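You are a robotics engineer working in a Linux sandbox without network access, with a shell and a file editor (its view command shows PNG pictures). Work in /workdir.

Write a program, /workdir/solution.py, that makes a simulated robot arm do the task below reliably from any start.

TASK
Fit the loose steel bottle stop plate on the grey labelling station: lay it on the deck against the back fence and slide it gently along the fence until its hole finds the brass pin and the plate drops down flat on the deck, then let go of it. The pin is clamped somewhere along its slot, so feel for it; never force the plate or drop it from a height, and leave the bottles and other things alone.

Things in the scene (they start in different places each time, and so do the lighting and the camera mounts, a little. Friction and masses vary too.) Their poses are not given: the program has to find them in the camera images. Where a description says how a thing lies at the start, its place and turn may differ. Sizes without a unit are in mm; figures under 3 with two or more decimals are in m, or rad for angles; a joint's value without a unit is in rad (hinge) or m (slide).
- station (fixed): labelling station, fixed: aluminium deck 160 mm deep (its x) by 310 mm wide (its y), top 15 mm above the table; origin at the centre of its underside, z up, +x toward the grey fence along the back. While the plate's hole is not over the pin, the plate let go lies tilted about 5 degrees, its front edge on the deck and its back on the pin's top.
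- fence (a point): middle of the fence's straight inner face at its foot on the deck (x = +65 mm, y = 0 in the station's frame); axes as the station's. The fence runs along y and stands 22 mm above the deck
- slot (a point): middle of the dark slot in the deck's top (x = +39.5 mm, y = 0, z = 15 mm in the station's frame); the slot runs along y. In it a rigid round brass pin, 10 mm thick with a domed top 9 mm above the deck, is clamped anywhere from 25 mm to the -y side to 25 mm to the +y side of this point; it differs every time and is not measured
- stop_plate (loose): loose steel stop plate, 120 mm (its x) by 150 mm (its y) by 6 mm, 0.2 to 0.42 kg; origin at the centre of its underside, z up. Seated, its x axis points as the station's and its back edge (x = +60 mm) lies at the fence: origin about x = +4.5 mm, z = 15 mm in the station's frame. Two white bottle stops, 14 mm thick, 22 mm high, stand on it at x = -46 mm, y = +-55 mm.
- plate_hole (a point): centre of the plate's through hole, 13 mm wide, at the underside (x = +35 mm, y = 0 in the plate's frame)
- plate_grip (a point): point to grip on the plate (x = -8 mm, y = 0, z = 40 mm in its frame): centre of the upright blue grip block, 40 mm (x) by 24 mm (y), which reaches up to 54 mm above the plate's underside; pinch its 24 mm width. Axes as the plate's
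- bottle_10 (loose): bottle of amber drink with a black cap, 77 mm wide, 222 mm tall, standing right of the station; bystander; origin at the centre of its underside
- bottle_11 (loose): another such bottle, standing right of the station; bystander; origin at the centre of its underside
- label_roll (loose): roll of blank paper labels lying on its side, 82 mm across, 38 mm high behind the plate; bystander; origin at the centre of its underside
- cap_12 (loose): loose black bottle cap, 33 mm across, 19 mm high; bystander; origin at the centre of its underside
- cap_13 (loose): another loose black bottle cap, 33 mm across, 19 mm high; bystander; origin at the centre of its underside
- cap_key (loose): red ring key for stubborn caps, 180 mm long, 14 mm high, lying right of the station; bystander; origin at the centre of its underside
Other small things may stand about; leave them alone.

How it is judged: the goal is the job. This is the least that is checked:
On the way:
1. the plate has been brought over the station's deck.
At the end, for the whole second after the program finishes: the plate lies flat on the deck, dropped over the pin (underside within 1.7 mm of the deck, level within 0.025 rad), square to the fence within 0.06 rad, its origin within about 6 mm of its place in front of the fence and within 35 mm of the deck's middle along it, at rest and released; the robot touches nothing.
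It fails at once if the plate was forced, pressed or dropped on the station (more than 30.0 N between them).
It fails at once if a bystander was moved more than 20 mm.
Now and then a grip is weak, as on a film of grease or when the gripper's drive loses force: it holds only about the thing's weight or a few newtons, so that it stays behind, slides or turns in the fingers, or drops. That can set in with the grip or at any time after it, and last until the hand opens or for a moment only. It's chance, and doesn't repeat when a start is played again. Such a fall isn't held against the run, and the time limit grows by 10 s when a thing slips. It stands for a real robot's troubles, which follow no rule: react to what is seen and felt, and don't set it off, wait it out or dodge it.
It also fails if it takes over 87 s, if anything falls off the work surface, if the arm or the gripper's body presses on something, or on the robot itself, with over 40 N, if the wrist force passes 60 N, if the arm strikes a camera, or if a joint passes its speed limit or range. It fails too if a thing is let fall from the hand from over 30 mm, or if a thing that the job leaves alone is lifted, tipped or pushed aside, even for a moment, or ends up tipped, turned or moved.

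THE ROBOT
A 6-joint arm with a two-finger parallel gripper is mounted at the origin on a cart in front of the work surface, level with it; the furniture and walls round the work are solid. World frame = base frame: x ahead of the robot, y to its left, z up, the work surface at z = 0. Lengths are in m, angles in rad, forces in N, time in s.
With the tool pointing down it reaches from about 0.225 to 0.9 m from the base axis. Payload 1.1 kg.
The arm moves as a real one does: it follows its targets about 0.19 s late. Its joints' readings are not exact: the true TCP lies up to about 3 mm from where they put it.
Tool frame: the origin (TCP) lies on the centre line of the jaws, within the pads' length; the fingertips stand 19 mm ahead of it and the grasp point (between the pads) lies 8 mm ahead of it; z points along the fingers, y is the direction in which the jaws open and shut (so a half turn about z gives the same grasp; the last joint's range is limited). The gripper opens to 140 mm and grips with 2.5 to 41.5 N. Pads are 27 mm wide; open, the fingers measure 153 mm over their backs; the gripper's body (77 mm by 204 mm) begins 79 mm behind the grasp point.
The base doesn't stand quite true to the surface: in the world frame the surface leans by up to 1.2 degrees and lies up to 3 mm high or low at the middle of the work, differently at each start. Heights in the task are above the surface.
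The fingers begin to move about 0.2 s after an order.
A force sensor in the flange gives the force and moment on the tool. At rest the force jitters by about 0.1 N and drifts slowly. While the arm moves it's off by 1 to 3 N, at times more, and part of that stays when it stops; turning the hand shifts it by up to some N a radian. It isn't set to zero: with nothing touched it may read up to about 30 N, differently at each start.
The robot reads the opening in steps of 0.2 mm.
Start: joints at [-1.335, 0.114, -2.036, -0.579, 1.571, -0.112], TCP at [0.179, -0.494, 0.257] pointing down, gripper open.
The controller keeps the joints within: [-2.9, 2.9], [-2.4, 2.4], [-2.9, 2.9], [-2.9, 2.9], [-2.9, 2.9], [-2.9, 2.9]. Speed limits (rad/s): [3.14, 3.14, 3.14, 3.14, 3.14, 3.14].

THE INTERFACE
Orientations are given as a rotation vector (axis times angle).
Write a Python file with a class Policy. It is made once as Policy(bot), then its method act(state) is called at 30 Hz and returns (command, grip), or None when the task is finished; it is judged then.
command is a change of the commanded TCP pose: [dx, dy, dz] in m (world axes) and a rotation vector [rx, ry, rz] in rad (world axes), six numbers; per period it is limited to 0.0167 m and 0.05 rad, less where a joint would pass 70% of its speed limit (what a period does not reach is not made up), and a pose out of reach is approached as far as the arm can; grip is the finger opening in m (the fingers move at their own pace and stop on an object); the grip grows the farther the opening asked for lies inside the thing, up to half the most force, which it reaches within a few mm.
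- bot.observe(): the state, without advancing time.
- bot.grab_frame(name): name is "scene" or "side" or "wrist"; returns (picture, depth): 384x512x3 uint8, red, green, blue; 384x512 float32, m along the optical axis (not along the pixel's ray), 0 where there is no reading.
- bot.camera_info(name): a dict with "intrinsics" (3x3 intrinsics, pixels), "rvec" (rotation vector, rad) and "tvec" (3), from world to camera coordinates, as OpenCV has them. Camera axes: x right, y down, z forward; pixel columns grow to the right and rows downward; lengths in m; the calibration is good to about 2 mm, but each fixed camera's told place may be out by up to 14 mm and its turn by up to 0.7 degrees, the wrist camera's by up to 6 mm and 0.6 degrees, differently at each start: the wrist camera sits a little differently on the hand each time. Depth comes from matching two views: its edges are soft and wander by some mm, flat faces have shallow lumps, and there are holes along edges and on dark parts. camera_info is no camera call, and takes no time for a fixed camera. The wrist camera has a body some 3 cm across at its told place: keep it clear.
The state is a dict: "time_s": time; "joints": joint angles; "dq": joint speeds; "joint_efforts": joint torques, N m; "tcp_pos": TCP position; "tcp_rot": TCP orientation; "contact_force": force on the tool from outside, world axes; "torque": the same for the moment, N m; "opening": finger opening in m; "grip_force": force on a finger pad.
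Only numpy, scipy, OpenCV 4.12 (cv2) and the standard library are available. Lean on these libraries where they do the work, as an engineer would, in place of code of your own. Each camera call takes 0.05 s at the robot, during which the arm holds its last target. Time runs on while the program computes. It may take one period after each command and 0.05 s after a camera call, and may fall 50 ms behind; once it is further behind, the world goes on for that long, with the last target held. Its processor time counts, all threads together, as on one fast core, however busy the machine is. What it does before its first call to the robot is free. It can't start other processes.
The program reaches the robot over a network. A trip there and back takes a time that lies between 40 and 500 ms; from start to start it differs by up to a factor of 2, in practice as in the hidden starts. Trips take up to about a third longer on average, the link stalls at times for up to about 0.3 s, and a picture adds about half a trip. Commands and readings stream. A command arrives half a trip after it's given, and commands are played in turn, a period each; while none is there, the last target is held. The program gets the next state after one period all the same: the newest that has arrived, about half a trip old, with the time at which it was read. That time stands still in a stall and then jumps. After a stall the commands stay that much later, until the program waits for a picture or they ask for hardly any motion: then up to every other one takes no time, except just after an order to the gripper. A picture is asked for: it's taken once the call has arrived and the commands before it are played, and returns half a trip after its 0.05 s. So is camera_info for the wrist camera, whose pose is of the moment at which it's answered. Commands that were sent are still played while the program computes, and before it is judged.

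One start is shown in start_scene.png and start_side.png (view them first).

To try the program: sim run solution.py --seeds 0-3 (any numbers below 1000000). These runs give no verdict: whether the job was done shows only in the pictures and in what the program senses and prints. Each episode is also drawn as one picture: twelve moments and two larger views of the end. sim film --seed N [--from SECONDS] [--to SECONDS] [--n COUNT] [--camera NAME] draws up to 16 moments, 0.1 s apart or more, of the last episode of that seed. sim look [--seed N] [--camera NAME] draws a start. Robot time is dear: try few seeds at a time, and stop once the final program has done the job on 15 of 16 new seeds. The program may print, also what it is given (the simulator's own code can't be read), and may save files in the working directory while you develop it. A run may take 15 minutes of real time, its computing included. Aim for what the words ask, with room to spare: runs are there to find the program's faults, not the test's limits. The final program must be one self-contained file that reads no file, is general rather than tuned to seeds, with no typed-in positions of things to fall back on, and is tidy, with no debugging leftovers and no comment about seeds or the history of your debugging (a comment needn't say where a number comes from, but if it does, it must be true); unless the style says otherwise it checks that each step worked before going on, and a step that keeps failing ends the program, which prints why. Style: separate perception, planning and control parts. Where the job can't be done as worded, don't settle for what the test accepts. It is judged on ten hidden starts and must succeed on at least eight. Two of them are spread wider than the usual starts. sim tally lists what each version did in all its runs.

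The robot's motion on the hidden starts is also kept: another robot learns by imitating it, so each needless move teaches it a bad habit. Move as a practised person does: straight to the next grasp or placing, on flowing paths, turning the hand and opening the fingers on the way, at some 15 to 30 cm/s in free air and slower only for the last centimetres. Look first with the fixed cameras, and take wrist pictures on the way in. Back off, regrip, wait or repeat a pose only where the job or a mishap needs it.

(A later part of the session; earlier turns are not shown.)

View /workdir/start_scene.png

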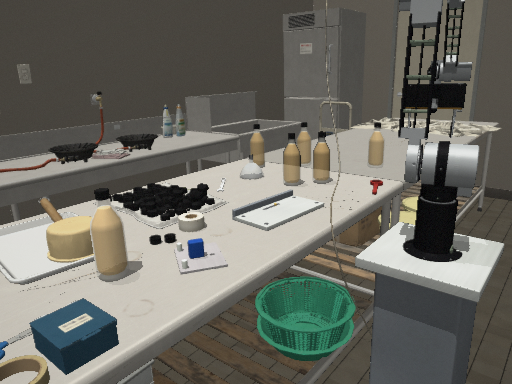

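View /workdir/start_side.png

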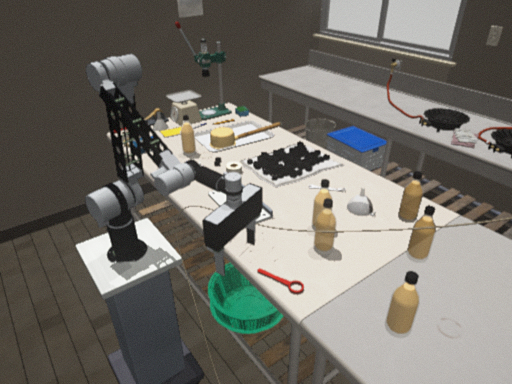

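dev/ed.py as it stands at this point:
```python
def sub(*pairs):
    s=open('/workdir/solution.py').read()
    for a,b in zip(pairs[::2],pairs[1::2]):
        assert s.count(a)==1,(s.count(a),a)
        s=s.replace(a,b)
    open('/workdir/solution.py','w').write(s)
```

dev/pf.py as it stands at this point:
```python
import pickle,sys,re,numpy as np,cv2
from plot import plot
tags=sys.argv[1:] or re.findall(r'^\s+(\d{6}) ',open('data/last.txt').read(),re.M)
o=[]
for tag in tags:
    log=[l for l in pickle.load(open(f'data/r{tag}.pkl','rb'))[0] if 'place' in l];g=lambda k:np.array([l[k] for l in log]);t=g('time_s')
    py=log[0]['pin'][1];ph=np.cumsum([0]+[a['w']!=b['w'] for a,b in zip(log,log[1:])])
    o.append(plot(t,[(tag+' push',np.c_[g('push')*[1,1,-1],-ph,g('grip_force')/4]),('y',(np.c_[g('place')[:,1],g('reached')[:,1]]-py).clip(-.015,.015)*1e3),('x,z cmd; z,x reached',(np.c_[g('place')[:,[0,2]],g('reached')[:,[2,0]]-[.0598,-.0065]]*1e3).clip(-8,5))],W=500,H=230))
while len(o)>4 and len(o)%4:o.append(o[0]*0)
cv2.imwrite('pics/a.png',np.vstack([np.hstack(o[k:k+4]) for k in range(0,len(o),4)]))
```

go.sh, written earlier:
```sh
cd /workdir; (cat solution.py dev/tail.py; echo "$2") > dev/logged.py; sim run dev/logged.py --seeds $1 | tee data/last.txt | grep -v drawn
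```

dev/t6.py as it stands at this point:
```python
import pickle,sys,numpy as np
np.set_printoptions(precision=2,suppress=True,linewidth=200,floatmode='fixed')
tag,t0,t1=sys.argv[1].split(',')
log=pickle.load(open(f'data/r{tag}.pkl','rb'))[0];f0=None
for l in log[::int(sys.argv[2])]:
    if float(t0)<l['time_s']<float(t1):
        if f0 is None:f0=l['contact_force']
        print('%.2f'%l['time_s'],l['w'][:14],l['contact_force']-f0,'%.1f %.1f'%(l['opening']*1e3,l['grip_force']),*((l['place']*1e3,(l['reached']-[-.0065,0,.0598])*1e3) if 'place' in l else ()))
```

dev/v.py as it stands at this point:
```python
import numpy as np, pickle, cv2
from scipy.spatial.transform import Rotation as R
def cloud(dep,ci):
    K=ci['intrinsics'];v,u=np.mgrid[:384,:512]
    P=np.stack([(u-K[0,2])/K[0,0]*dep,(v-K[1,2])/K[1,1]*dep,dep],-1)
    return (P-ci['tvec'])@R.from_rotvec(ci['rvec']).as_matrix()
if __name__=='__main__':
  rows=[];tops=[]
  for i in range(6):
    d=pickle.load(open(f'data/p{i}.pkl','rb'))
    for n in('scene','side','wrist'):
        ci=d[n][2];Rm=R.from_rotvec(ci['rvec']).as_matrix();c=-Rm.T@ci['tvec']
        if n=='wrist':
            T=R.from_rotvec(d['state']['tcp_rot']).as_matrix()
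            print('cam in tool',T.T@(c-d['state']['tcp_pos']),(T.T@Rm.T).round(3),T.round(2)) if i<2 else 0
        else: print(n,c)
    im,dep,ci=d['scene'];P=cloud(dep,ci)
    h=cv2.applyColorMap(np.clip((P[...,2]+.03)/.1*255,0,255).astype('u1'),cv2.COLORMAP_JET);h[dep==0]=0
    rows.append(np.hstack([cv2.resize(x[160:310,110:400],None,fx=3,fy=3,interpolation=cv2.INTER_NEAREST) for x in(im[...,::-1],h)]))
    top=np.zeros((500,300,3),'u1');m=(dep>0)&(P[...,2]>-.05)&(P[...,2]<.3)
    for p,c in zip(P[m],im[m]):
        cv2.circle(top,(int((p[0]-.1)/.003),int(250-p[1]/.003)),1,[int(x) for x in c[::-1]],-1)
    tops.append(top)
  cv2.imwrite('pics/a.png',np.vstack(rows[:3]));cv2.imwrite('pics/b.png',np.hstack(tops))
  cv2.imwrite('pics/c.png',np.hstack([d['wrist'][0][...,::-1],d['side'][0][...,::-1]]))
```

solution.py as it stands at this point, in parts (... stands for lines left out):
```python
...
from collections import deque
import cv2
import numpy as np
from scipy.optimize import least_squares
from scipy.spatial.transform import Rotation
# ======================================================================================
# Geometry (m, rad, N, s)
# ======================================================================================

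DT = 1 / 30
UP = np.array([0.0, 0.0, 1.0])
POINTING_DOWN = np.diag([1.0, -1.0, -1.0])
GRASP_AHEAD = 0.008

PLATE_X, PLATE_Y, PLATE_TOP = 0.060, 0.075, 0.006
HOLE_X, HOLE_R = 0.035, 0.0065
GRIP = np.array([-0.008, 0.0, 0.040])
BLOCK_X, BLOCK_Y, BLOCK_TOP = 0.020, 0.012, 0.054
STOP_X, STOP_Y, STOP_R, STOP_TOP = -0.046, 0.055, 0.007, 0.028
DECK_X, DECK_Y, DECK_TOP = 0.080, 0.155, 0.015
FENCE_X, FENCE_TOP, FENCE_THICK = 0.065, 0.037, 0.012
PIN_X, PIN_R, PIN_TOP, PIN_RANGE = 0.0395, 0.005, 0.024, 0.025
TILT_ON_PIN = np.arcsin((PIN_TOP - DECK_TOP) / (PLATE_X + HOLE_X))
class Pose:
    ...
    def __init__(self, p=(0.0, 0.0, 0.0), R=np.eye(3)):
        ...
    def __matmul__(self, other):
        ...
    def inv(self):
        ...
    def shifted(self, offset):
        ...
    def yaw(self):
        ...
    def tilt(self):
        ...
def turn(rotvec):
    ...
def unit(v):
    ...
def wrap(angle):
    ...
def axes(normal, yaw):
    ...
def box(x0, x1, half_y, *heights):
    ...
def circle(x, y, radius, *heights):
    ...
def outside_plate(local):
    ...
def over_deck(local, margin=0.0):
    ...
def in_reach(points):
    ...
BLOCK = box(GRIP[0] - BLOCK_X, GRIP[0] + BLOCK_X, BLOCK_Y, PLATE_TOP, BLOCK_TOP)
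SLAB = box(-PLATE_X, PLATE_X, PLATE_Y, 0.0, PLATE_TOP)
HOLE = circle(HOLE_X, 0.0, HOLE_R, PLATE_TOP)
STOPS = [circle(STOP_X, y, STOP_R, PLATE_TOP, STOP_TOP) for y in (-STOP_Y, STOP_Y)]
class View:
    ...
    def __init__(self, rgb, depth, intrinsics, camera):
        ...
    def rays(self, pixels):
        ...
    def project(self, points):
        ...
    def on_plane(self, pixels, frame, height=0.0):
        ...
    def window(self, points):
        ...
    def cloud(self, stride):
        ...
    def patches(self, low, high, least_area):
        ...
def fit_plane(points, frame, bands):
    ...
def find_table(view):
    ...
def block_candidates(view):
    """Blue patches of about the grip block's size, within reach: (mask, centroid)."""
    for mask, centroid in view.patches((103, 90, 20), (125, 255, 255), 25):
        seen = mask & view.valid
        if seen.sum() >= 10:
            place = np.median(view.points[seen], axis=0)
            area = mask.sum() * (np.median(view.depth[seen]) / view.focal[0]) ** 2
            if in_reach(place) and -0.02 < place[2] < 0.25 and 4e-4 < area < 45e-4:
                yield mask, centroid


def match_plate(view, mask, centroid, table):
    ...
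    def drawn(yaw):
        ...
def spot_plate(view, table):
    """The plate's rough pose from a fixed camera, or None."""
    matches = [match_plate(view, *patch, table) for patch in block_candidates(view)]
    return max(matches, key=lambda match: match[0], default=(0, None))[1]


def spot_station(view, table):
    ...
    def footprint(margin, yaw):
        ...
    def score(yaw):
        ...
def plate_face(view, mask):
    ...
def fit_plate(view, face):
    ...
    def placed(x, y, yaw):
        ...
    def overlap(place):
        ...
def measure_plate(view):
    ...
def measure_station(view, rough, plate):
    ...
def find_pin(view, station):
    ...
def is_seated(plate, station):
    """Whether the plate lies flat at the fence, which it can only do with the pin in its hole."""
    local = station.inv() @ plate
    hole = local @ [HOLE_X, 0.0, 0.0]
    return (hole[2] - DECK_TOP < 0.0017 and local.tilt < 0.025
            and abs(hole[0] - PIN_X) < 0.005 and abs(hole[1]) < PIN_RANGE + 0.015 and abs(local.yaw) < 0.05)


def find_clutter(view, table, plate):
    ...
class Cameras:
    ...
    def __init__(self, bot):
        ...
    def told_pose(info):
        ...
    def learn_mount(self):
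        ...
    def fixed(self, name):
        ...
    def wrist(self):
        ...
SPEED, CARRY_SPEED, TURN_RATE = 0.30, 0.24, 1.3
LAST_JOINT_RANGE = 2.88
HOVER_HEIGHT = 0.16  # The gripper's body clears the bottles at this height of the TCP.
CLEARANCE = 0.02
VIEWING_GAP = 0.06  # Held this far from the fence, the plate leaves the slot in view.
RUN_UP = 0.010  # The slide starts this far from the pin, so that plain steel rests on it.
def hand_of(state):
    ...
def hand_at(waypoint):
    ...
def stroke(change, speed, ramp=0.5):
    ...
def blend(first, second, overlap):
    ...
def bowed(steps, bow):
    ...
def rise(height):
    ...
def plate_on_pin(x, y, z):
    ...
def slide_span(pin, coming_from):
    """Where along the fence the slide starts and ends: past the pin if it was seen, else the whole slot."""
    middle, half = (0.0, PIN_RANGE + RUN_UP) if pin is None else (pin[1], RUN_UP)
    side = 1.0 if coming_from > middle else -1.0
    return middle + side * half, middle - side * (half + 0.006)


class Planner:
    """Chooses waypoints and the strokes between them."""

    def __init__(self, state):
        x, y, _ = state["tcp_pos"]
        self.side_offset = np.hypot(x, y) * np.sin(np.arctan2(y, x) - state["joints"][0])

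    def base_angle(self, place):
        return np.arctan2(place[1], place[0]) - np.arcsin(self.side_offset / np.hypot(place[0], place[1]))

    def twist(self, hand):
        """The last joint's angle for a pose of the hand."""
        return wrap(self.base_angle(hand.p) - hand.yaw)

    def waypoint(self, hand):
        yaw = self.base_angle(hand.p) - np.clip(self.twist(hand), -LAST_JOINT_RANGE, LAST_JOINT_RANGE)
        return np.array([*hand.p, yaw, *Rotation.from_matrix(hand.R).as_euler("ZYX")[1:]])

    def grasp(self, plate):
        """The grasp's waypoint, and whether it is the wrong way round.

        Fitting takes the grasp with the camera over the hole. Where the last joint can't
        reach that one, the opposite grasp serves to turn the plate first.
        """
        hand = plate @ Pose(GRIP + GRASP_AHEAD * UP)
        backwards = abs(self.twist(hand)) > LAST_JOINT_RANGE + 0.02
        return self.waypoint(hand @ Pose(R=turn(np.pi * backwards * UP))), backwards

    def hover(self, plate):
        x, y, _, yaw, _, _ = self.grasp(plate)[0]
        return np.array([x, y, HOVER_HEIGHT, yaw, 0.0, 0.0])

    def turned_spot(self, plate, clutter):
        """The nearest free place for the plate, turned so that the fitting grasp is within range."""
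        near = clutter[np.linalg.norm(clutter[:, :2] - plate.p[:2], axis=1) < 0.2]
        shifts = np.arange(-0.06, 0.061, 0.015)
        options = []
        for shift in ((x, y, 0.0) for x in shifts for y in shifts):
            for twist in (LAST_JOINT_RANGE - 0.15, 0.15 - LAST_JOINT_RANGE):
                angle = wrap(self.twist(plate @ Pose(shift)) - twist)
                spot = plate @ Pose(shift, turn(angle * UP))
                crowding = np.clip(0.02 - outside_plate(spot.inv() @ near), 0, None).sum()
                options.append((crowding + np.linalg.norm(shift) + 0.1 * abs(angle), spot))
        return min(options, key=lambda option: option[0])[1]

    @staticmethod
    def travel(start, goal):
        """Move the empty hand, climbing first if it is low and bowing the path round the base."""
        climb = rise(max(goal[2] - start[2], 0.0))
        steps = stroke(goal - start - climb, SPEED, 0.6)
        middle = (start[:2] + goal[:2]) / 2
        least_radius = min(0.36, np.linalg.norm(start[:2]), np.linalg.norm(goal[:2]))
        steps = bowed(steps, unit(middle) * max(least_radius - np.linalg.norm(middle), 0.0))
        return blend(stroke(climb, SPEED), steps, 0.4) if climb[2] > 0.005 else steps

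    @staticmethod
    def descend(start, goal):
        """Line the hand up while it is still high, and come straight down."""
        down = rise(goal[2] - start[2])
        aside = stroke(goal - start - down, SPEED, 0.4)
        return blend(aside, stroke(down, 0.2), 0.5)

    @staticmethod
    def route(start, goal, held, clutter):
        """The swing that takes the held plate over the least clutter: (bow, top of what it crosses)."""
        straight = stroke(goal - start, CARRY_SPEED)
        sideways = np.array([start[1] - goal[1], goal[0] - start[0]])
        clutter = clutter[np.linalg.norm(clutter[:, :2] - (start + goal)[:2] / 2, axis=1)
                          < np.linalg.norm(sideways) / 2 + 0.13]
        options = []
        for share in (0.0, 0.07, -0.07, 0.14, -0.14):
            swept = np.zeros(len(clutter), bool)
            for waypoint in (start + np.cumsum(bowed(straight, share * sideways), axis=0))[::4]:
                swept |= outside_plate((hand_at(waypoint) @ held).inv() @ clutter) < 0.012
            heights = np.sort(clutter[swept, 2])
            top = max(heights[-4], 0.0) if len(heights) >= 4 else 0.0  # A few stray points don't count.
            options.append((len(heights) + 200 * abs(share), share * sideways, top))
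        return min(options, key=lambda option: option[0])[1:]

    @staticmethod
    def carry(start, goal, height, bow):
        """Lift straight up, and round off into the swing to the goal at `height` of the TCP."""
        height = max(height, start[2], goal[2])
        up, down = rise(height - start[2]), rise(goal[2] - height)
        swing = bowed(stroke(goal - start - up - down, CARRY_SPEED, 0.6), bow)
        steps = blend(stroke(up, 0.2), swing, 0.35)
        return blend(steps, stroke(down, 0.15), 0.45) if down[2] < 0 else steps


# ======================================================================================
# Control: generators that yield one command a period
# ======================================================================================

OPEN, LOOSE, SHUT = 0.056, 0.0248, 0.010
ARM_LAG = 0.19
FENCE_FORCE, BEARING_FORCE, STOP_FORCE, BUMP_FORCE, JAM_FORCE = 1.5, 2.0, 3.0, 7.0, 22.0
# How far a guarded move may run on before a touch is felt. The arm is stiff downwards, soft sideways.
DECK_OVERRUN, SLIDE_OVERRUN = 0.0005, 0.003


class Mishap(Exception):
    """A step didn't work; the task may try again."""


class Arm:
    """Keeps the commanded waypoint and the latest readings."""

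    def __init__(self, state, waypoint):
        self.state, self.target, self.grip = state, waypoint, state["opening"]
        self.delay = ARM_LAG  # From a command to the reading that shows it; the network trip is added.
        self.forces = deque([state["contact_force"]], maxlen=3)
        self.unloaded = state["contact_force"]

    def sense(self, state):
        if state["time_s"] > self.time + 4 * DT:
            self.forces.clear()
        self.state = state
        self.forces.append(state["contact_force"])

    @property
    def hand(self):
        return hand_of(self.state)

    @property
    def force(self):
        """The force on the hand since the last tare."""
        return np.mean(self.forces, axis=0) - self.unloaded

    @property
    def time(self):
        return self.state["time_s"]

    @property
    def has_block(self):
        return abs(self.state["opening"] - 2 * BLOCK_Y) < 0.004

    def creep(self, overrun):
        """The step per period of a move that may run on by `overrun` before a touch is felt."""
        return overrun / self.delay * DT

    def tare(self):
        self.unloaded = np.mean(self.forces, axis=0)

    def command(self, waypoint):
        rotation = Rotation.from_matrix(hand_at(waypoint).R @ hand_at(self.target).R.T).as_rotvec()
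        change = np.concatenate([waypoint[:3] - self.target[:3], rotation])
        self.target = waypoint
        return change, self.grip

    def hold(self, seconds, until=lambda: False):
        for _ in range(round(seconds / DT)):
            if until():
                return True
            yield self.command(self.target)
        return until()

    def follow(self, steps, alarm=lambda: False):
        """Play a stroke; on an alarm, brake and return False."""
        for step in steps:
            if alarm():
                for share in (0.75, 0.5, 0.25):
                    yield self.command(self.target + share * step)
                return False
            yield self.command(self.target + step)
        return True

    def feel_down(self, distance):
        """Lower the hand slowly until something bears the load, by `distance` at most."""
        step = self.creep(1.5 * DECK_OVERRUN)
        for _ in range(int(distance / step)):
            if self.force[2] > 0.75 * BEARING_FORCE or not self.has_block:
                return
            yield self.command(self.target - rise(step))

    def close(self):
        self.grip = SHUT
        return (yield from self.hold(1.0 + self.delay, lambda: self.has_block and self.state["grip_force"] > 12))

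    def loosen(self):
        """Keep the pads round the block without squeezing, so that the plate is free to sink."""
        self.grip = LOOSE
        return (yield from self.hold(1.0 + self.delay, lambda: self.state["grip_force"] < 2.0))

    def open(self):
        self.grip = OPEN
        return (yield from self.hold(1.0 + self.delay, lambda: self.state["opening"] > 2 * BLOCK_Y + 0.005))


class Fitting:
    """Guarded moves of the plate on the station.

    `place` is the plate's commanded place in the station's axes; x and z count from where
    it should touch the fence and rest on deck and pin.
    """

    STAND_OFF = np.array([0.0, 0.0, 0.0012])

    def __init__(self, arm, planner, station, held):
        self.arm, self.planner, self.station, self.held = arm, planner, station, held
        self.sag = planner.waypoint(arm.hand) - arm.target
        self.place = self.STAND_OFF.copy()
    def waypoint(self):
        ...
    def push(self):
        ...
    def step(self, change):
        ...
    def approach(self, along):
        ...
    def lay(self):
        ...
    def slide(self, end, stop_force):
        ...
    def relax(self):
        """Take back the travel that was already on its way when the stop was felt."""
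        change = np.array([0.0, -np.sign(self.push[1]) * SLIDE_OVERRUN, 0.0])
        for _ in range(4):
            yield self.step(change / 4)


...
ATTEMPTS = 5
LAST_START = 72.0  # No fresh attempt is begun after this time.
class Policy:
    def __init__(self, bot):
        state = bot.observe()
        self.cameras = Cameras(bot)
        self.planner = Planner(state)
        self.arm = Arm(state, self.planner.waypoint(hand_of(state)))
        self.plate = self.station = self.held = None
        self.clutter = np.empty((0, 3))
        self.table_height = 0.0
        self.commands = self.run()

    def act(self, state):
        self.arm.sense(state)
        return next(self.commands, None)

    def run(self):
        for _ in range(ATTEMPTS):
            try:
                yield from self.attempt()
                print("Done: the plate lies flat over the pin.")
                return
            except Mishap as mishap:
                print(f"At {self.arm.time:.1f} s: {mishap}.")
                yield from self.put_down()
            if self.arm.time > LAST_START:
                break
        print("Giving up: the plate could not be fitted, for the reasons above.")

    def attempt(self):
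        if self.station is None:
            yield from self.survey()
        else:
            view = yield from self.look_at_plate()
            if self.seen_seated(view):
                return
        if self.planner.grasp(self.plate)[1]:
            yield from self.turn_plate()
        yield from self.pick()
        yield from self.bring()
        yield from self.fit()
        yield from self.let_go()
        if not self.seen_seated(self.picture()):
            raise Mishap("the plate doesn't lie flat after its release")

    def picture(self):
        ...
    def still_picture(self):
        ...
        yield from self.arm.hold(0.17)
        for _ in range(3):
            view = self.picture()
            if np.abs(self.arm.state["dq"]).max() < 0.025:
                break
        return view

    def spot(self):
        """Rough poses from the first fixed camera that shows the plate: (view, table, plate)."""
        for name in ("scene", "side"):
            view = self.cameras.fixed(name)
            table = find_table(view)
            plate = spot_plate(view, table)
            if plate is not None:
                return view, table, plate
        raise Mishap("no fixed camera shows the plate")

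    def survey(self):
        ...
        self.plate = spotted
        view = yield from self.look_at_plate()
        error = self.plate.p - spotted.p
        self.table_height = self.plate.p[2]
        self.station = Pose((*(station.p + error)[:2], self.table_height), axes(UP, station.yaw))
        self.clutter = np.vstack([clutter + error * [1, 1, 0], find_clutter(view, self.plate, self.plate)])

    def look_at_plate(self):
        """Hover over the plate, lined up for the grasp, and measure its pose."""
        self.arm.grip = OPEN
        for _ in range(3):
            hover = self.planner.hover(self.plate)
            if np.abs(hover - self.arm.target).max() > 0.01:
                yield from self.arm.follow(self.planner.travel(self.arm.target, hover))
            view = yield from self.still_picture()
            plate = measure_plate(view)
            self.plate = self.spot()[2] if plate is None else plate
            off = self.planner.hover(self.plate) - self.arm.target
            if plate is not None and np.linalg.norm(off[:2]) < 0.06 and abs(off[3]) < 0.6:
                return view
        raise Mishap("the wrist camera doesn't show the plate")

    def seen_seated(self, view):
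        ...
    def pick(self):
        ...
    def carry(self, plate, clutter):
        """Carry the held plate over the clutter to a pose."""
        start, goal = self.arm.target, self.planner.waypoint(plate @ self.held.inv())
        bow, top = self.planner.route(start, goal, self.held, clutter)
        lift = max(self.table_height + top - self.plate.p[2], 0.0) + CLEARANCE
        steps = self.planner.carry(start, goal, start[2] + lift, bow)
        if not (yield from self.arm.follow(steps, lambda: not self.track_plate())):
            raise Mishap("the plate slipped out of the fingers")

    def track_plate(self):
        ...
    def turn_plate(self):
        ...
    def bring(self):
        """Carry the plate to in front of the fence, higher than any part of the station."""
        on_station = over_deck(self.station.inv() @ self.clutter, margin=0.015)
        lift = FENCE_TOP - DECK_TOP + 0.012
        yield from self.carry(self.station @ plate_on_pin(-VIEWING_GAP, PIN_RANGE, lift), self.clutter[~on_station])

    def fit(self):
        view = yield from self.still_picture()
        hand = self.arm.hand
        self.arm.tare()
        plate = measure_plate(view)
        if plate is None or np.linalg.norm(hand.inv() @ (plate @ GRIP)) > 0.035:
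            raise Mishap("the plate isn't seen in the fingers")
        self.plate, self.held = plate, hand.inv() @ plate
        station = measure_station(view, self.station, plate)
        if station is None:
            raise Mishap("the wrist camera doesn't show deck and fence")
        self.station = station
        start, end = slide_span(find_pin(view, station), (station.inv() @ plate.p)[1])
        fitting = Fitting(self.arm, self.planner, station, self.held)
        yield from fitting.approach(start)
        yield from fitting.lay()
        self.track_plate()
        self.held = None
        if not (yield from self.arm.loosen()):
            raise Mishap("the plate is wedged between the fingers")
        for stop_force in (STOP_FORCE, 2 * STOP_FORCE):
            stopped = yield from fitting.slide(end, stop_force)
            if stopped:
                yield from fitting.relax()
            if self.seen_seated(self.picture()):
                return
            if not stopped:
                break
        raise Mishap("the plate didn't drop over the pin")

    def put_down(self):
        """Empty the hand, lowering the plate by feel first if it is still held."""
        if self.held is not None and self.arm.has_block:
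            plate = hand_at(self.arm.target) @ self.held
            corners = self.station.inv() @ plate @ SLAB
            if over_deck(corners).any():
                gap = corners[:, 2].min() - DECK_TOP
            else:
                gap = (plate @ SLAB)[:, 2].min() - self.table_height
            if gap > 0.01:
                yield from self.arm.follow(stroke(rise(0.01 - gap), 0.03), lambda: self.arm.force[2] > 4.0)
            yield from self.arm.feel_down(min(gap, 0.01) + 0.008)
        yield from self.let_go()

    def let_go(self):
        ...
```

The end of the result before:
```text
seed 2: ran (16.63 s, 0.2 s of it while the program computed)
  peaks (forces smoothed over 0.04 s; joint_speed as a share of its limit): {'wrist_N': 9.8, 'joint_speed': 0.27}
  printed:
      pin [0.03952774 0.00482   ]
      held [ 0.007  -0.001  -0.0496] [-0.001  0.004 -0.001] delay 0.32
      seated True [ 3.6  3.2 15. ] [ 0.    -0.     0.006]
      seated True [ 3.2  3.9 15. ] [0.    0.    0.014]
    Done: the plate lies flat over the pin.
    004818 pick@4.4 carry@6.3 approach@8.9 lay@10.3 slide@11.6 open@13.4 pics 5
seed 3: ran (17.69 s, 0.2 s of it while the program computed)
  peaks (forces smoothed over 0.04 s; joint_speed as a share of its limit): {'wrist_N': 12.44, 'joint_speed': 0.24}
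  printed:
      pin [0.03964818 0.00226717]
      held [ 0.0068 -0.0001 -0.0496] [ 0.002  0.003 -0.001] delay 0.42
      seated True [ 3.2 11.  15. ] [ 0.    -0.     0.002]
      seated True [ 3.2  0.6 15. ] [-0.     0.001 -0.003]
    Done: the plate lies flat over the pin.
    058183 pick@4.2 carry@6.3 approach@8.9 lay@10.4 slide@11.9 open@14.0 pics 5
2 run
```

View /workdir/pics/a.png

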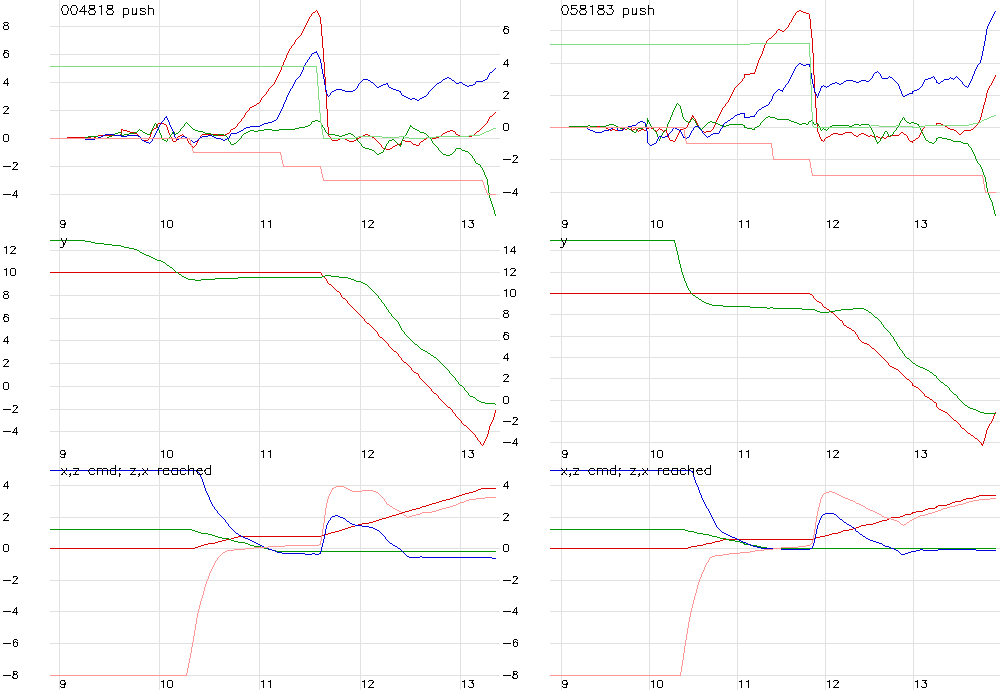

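```bash
cd /workdir/dev; python3 - <<'E'
from ed import sub
sub("[0.0, 0.0, 0.0012]","[-0.0008, 0.0, 0.0012]","0.0005, 0.003","0.0005, 0.0025",
"* SLIDE_OVERRUN, 0.0])","* (SLIDE_OVERRUN + 0.002), 0.0])",
"Take back the travel that was already on its way when the stop was felt.","Unload the pin by taking back the travel that went into flexing the arm.",
"abs(hole[1]) < PIN_RANGE + 0.015","abs(hole[1]) < 2 * PIN_RANGE")
E
cd ..; cat > dev/ov.py <<'E'
import sys,pickle;sys.path.insert(0,'.')
from solution import *
out=[]
for a in sys.argv[1:]:
    tag,k=a.split(',');log,pics,info,m=pickle.load(open(f'data/r{tag}.pkl','rb'))
    n,im,dep,st=pics[0];v0=View(im,dep,info[n]['intrinsics'],Cameras.told_pose(info[n]));s0=spot_station(v0,find_table(v0))
    n,im,dep,st=pics[int(k)];v=View(im,dep,info[n]['intrinsics'],hand_of(st)@Pose(*m));p=measure_plate(v);s=measure_station(v,s0,p or Pose())
    I=cv2.resize(v.rgb[...,::-1],None,fx=3,fy=3,interpolation=cv2.INTER_CUBIC)
    for P in([p@SLAB[4:],p@HOLE] if p else [])+([s@box(-.08,.065,.155,.015)] if s else []):
        cv2.polylines(I,[((v.project(P)*3+1)*16).astype('i4')],True,(0,0,255),1,shift=4)
    out.append(I[200:900,250:1150])
if len(out)%2:out.append(out[0]*0)
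cv2.imwrite('pics/b.png',np.vstack([np.hstack(out[k:k+2]) for k in range(0,len(out),2)]))
E
python3 dev/ov.py 004818,3 004818,4 058183,3 058183,4
```

View /workdir/pics/b.png

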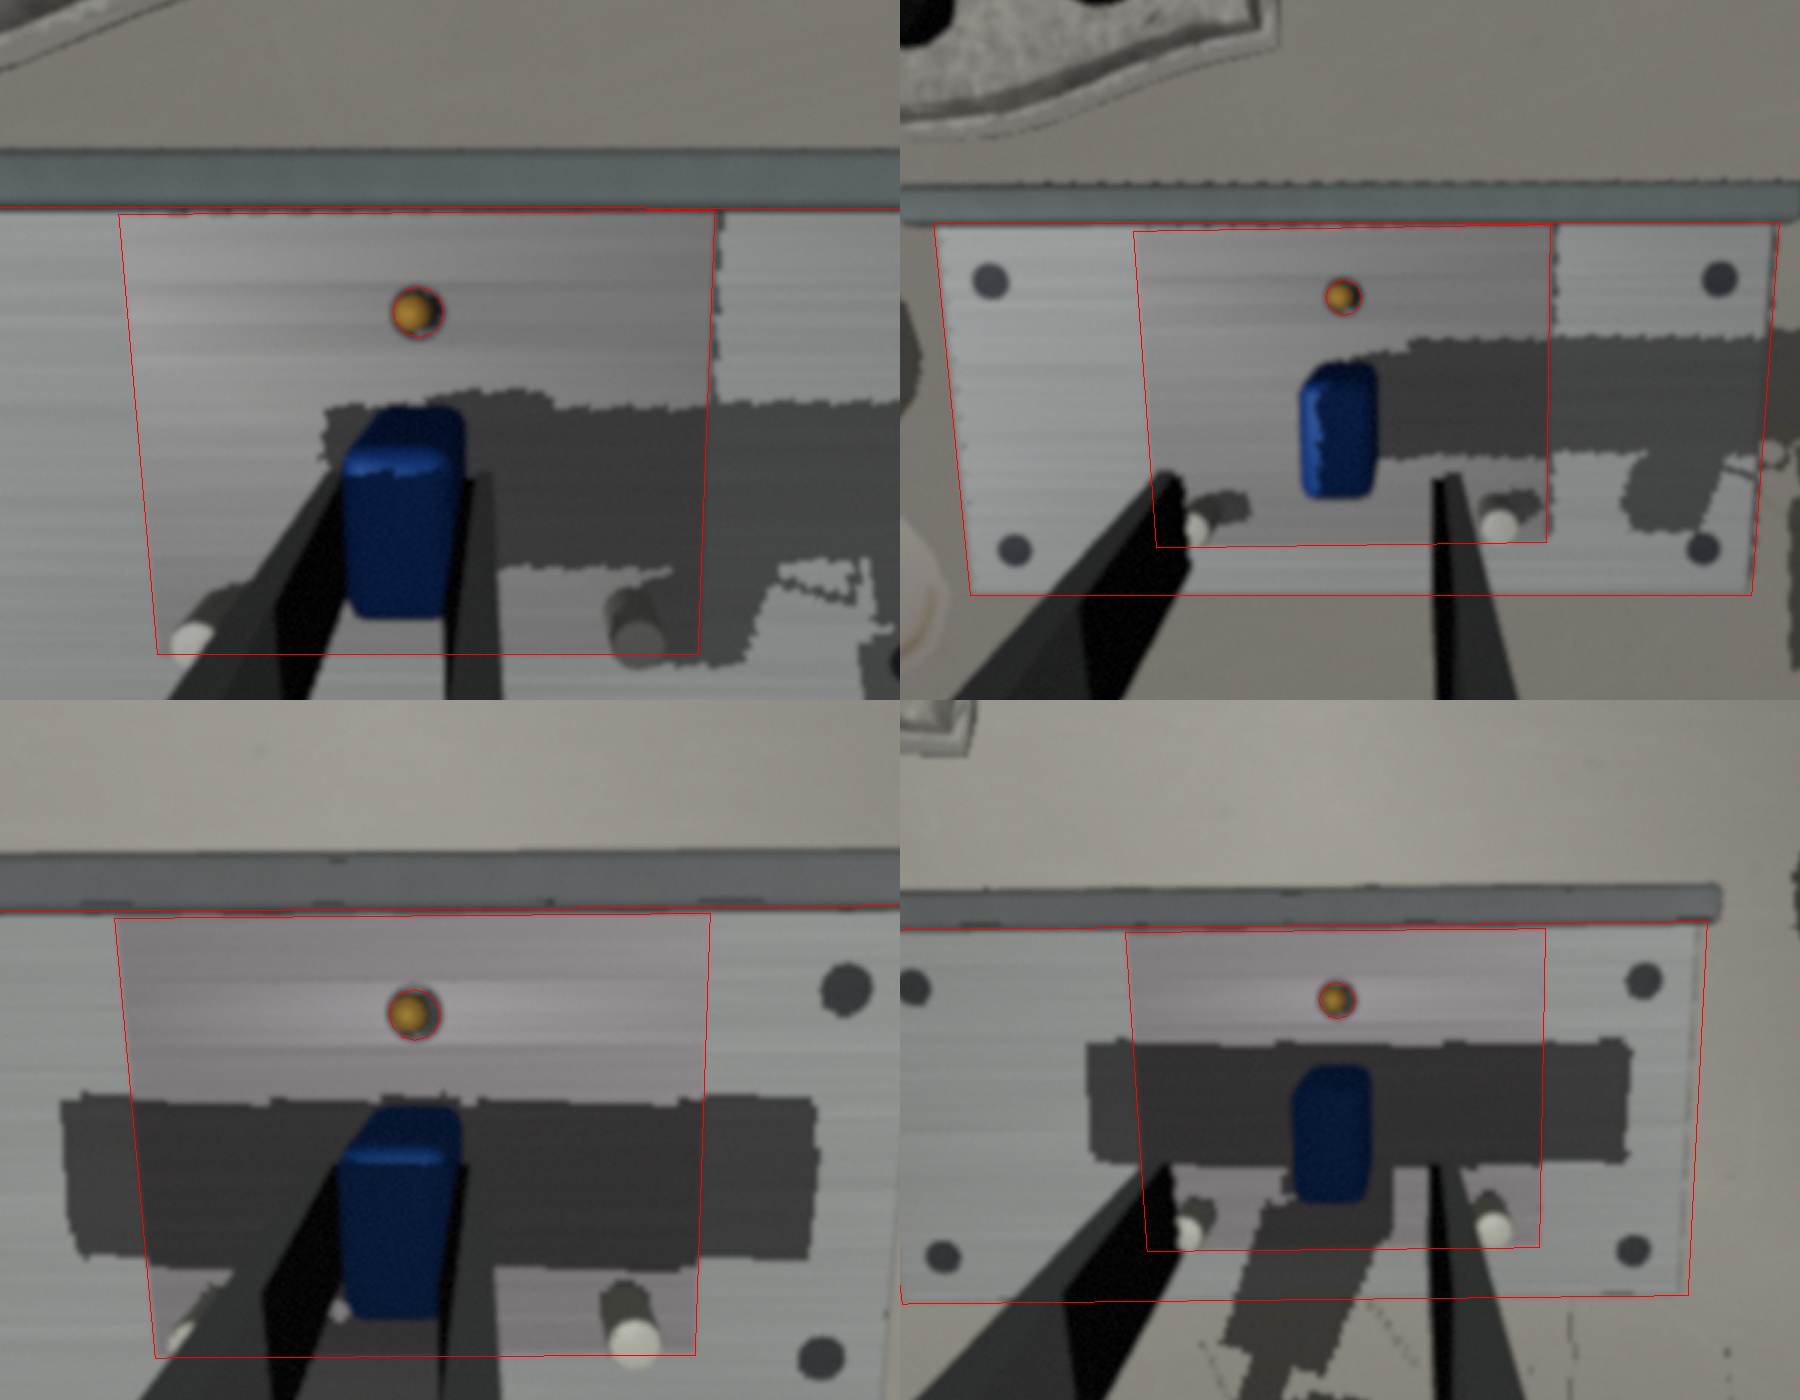

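```bash
cd /workdir/dev; python3 - <<'E'
from ed import sub
s=open('../solution.py').read()
def between(a,b): i=s.index(a);return s[i:s.index(b,i)]
sub("GRASP_AHEAD = 0.008\n","","Pose(GRIP + GRASP_AHEAD * UP)","Pose(GRIP)",
"FENCE_TOP - DECK_TOP + 0.012","FENCE_TOP - DECK_TOP + 0.007",
"(103, 90, 20)","(103, 80, 20)","72.0","70.0",
'''    return max(matches, key=lambda match: match[0], default=(0, None))[1]
''','''    score, plate = max(matches, key=lambda match: match[0], default=(0.0, None))
    return plate if score > 0.1 else None
''',
between('    def spot(self):','    def look_at_plate'),'''    def spot(self, *names):
        """The plate's rough pose from the first of the fixed cameras that shows it."""
        for name in names:
            view = self.cameras.fixed(name)
            plate = spot_plate(view, find_table(view))
            if plate is not None:
                return plate
        raise Mishap("no fixed camera shows the plate")

    def survey(self):
        """Find everything from afar, go to the plate, and correct the far view by the near one."""
        far_view = self.cameras.fixed("scene")
        self.arm.delay = ARM_LAG + np.clip(self.cameras.learn_mount(), 0.1, 0.5)
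        far_table = find_table(far_view)
        spotted, station = spot_plate(far_view, far_table), spot_station(far_view, far_table)
        if station is None:
            raise Mishap("the scene camera doesn't show the station")
        self.plate = rough = spotted or self.spot("side")
        view = yield from self.look_at_plate()

        error = (self.plate.p - spotted.p) * [1, 1, 0] if spotted else np.zeros(3)
        self.table = find_table(view)
        foot = self.table @ ((self.table.inv() @ (station.p + error)) * [1, 1, 0])
        self.station = Pose(foot, axes(self.table.R[:, 2], station.yaw))
        far_clutter = find_clutter(far_view, far_table, rough)
        away = in_reach(far_clutter) & (np.linalg.norm((far_clutter - rough.p)[:, :2], axis=1) > 0.15)
        self.clutter = np.vstack([far_clutter[away] + error, find_clutter(view, self.table, self.plate)])

''',
'self.spot()[2] if plate is None else plate','plate or self.spot("scene", "side")',
"self.plate = self.station = self.held = None","self.table = self.station = self.plate = None\n        self.held = None  # The plate's pose in the hand, while the hand bears it.",
"        self.table_height = 0.0\n","",
"max(self.table_height + top - self.plate.p[2], 0.0)","max(top - (self.table.inv() @ self.plate.p)[2], 0.0)",
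"(plate @ SLAB)[:, 2].min() - self.table_height","(self.table.inv() @ plate @ SLAB)[:, 2].min()",
s[s.index("        yield from self.let_go()\n\n    def let_go"):],'''        self.held = None
        if self.arm.state["opening"] < 2 * BLOCK_Y - 0.004:  # Empty fingers open on the way.
            self.arm.grip = OPEN
        else:
            yield from self.arm.open()

    def withdraw(self):
        """Draw the open fingers straight up off the block."""
        yield from self.arm.follow(stroke(rise(max(HOVER_HEIGHT - self.arm.target[2], 0.0)), CARRY_SPEED))
''',
'''        yield from self.let_go()
        if not''','''        if not (yield from self.arm.open()):
            raise Mishap("the fingers didn't open")
        yield from self.withdraw()
        if not''',
'''        print("Giving up''','''        yield from self.withdraw()
        print("Giving up''',
"        yield from self.carry(self.station @ plate_on_pin(-VIEWING_GAP, PIN_RANGE, lift), self.clutter[~on_station])",
"        along = np.clip((self.station.inv() @ self.plate.p)[1], -PIN_RANGE, PIN_RANGE)\n        yield from self.carry(self.station @ plate_on_pin(-VIEWING_GAP, along, lift), self.clutter[~on_station])")
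E
cd ..; bash dev/go.sh 10-15 "ATTEMPTS=3"; python3 dev/pf.py
```

View /workdir/pics/a.png

```text
seed 10: ran (18.81 s, 0.25 s of it while the program computed)
  peaks (forces smoothed over 0.04 s; joint_speed as a share of its limit): {'wrist_N': 11.53, 'joint_speed': 0.27}
  printed:
      pin [ 0.03979695 -0.00012524]
      held [ 0.0082  0.0038 -0.0419] [ 0.001  0.003 -0.004] delay 0.35
      seated True [ 3.6  4.8 15. ] [0.    0.001 0.005]
      seated True [ 3.4 -1.1 15. ] [ 0.001 -0.     0.005]
    Done: the plate lies flat over the pin.
    041678 pick@4.5 carry@7.0 approach@10.0 lay@11.4 slide@12.8 open@15.2 pics 6
seed 11: ran (18.67 s, 0.2 s of it while the program computed)
  peaks (forces smoothed over 0.04 s; joint_speed as a share of its limit): {'wrist_N': 12.51, 'joint_speed': 0.44}
  printed:
      pin [ 0.03978856 -0.01791228]
      held [ 0.0091 -0.0019 -0.0412] [-0.003  0.003  0.003] delay 0.36
      seated True [ 3.3 -6.4 15. ] [0.    0.001 0.003]
      seated True [  3.  -19.3  15. ] [ 0.     0.001 -0.   ]
    Done: the plate lies flat over the pin.
    096191 pick@4.5 carry@6.9 approach@10.1 lay@11.6 slide@12.8 open@15.1 pics 6
seed 12: ran (17.52 s, 0.25 s of it while the program computed)
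  peaks (forces smoothed over 0.04 s; joint_speed as a share of its limit): {'wrist_N': 10.02, 'joint_speed': 0.33}
  printed:
      pin [ 0.0395197  -0.00757199]
      held [ 0.0074  0.0009 -0.0436] [ 0.006  0.028 -0.005] delay 0.32
      seated True [ 2.8 -1.8 15. ] [-0.     0.001  0.006]
      seated True [ 3.5 -8.5 15. ] [ 0.001 -0.    -0.004]
    Done: the plate lies flat over the pin.
    051213 pick@4.4 carry@6.6 approach@9.4 lay@11.0 slide@12.2 open@14.3 pics 7
seed 13: ran (17.97 s, 0.2 s of it while the program computed)
  peaks (forces smoothed over 0.04 s; joint_speed as a share of its limit): {'wrist_N': 13.78, 'joint_speed': 0.27}
  printed:
      pin [ 0.03957721 -0.02127483]
      held [ 0.0062 -0.0032 -0.0416] [-0.     0.004  0.001] delay 0.36
      seated True [  3.6 -10.   15. ] [-0.     0.001  0.001]
      seated True [  3.7 -22.7  15. ] [-0.001  0.001  0.009]
    Done: the plate lies flat over the pin.
    031629 pick@4.4 carry@6.3 approach@9.5 lay@10.9 slide@12.2 open@14.5 pics 5
seed 14: ran (17.77 s, 0.29 s of it while the program computed)
  peaks (forces smoothed over 0.04 s; joint_speed as a share of its limit): {'wrist_N': 12.1, 'joint_speed': 0.25}
  printed:
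      pin [0.03930669 0.00647026]
      held [ 0.0073 -0.0011 -0.041 ] [0.003 0.001 0.001] delay 0.33
      seated True [ 3.4  7.  15. ] [-0.     0.     0.008]
      seated True [ 3.2  4.9 15. ] [-0.    -0.     0.002]
    Done: the plate lies flat over the pin.
    079526 pick@4.3 carry@6.2 approach@9.4 lay@10.8 slide@11.9 open@14.2 pics 5
seed 15: ran (28.12 s, 0.19 s of it while the program computed)
  peaks (forces smoothed over 0.04 s; joint_speed as a share of its limit): {'wrist_N': 10.96, 'joint_speed': 0.54}
  printed:
      pin [0.03979651 0.00366771]
      held [ 0.0099  0.0055 -0.0409] [ 0.002  0.001 -0.012] delay 0.41
      seated True [ 3.   8.5 15. ] [ 0.    -0.     0.007]
      seated True [  3.7 -20.6  14.9] [ 0.     0.001 -0.   ]
    Done: the plate lies flat over the pin.
    027663 pick@4.3 carry@6.4 open@8.9 pick@14.3 carry@16.4 approach@19.2 lay@20.7 slide@21.8 open@24.5 pics 7
6 run
```

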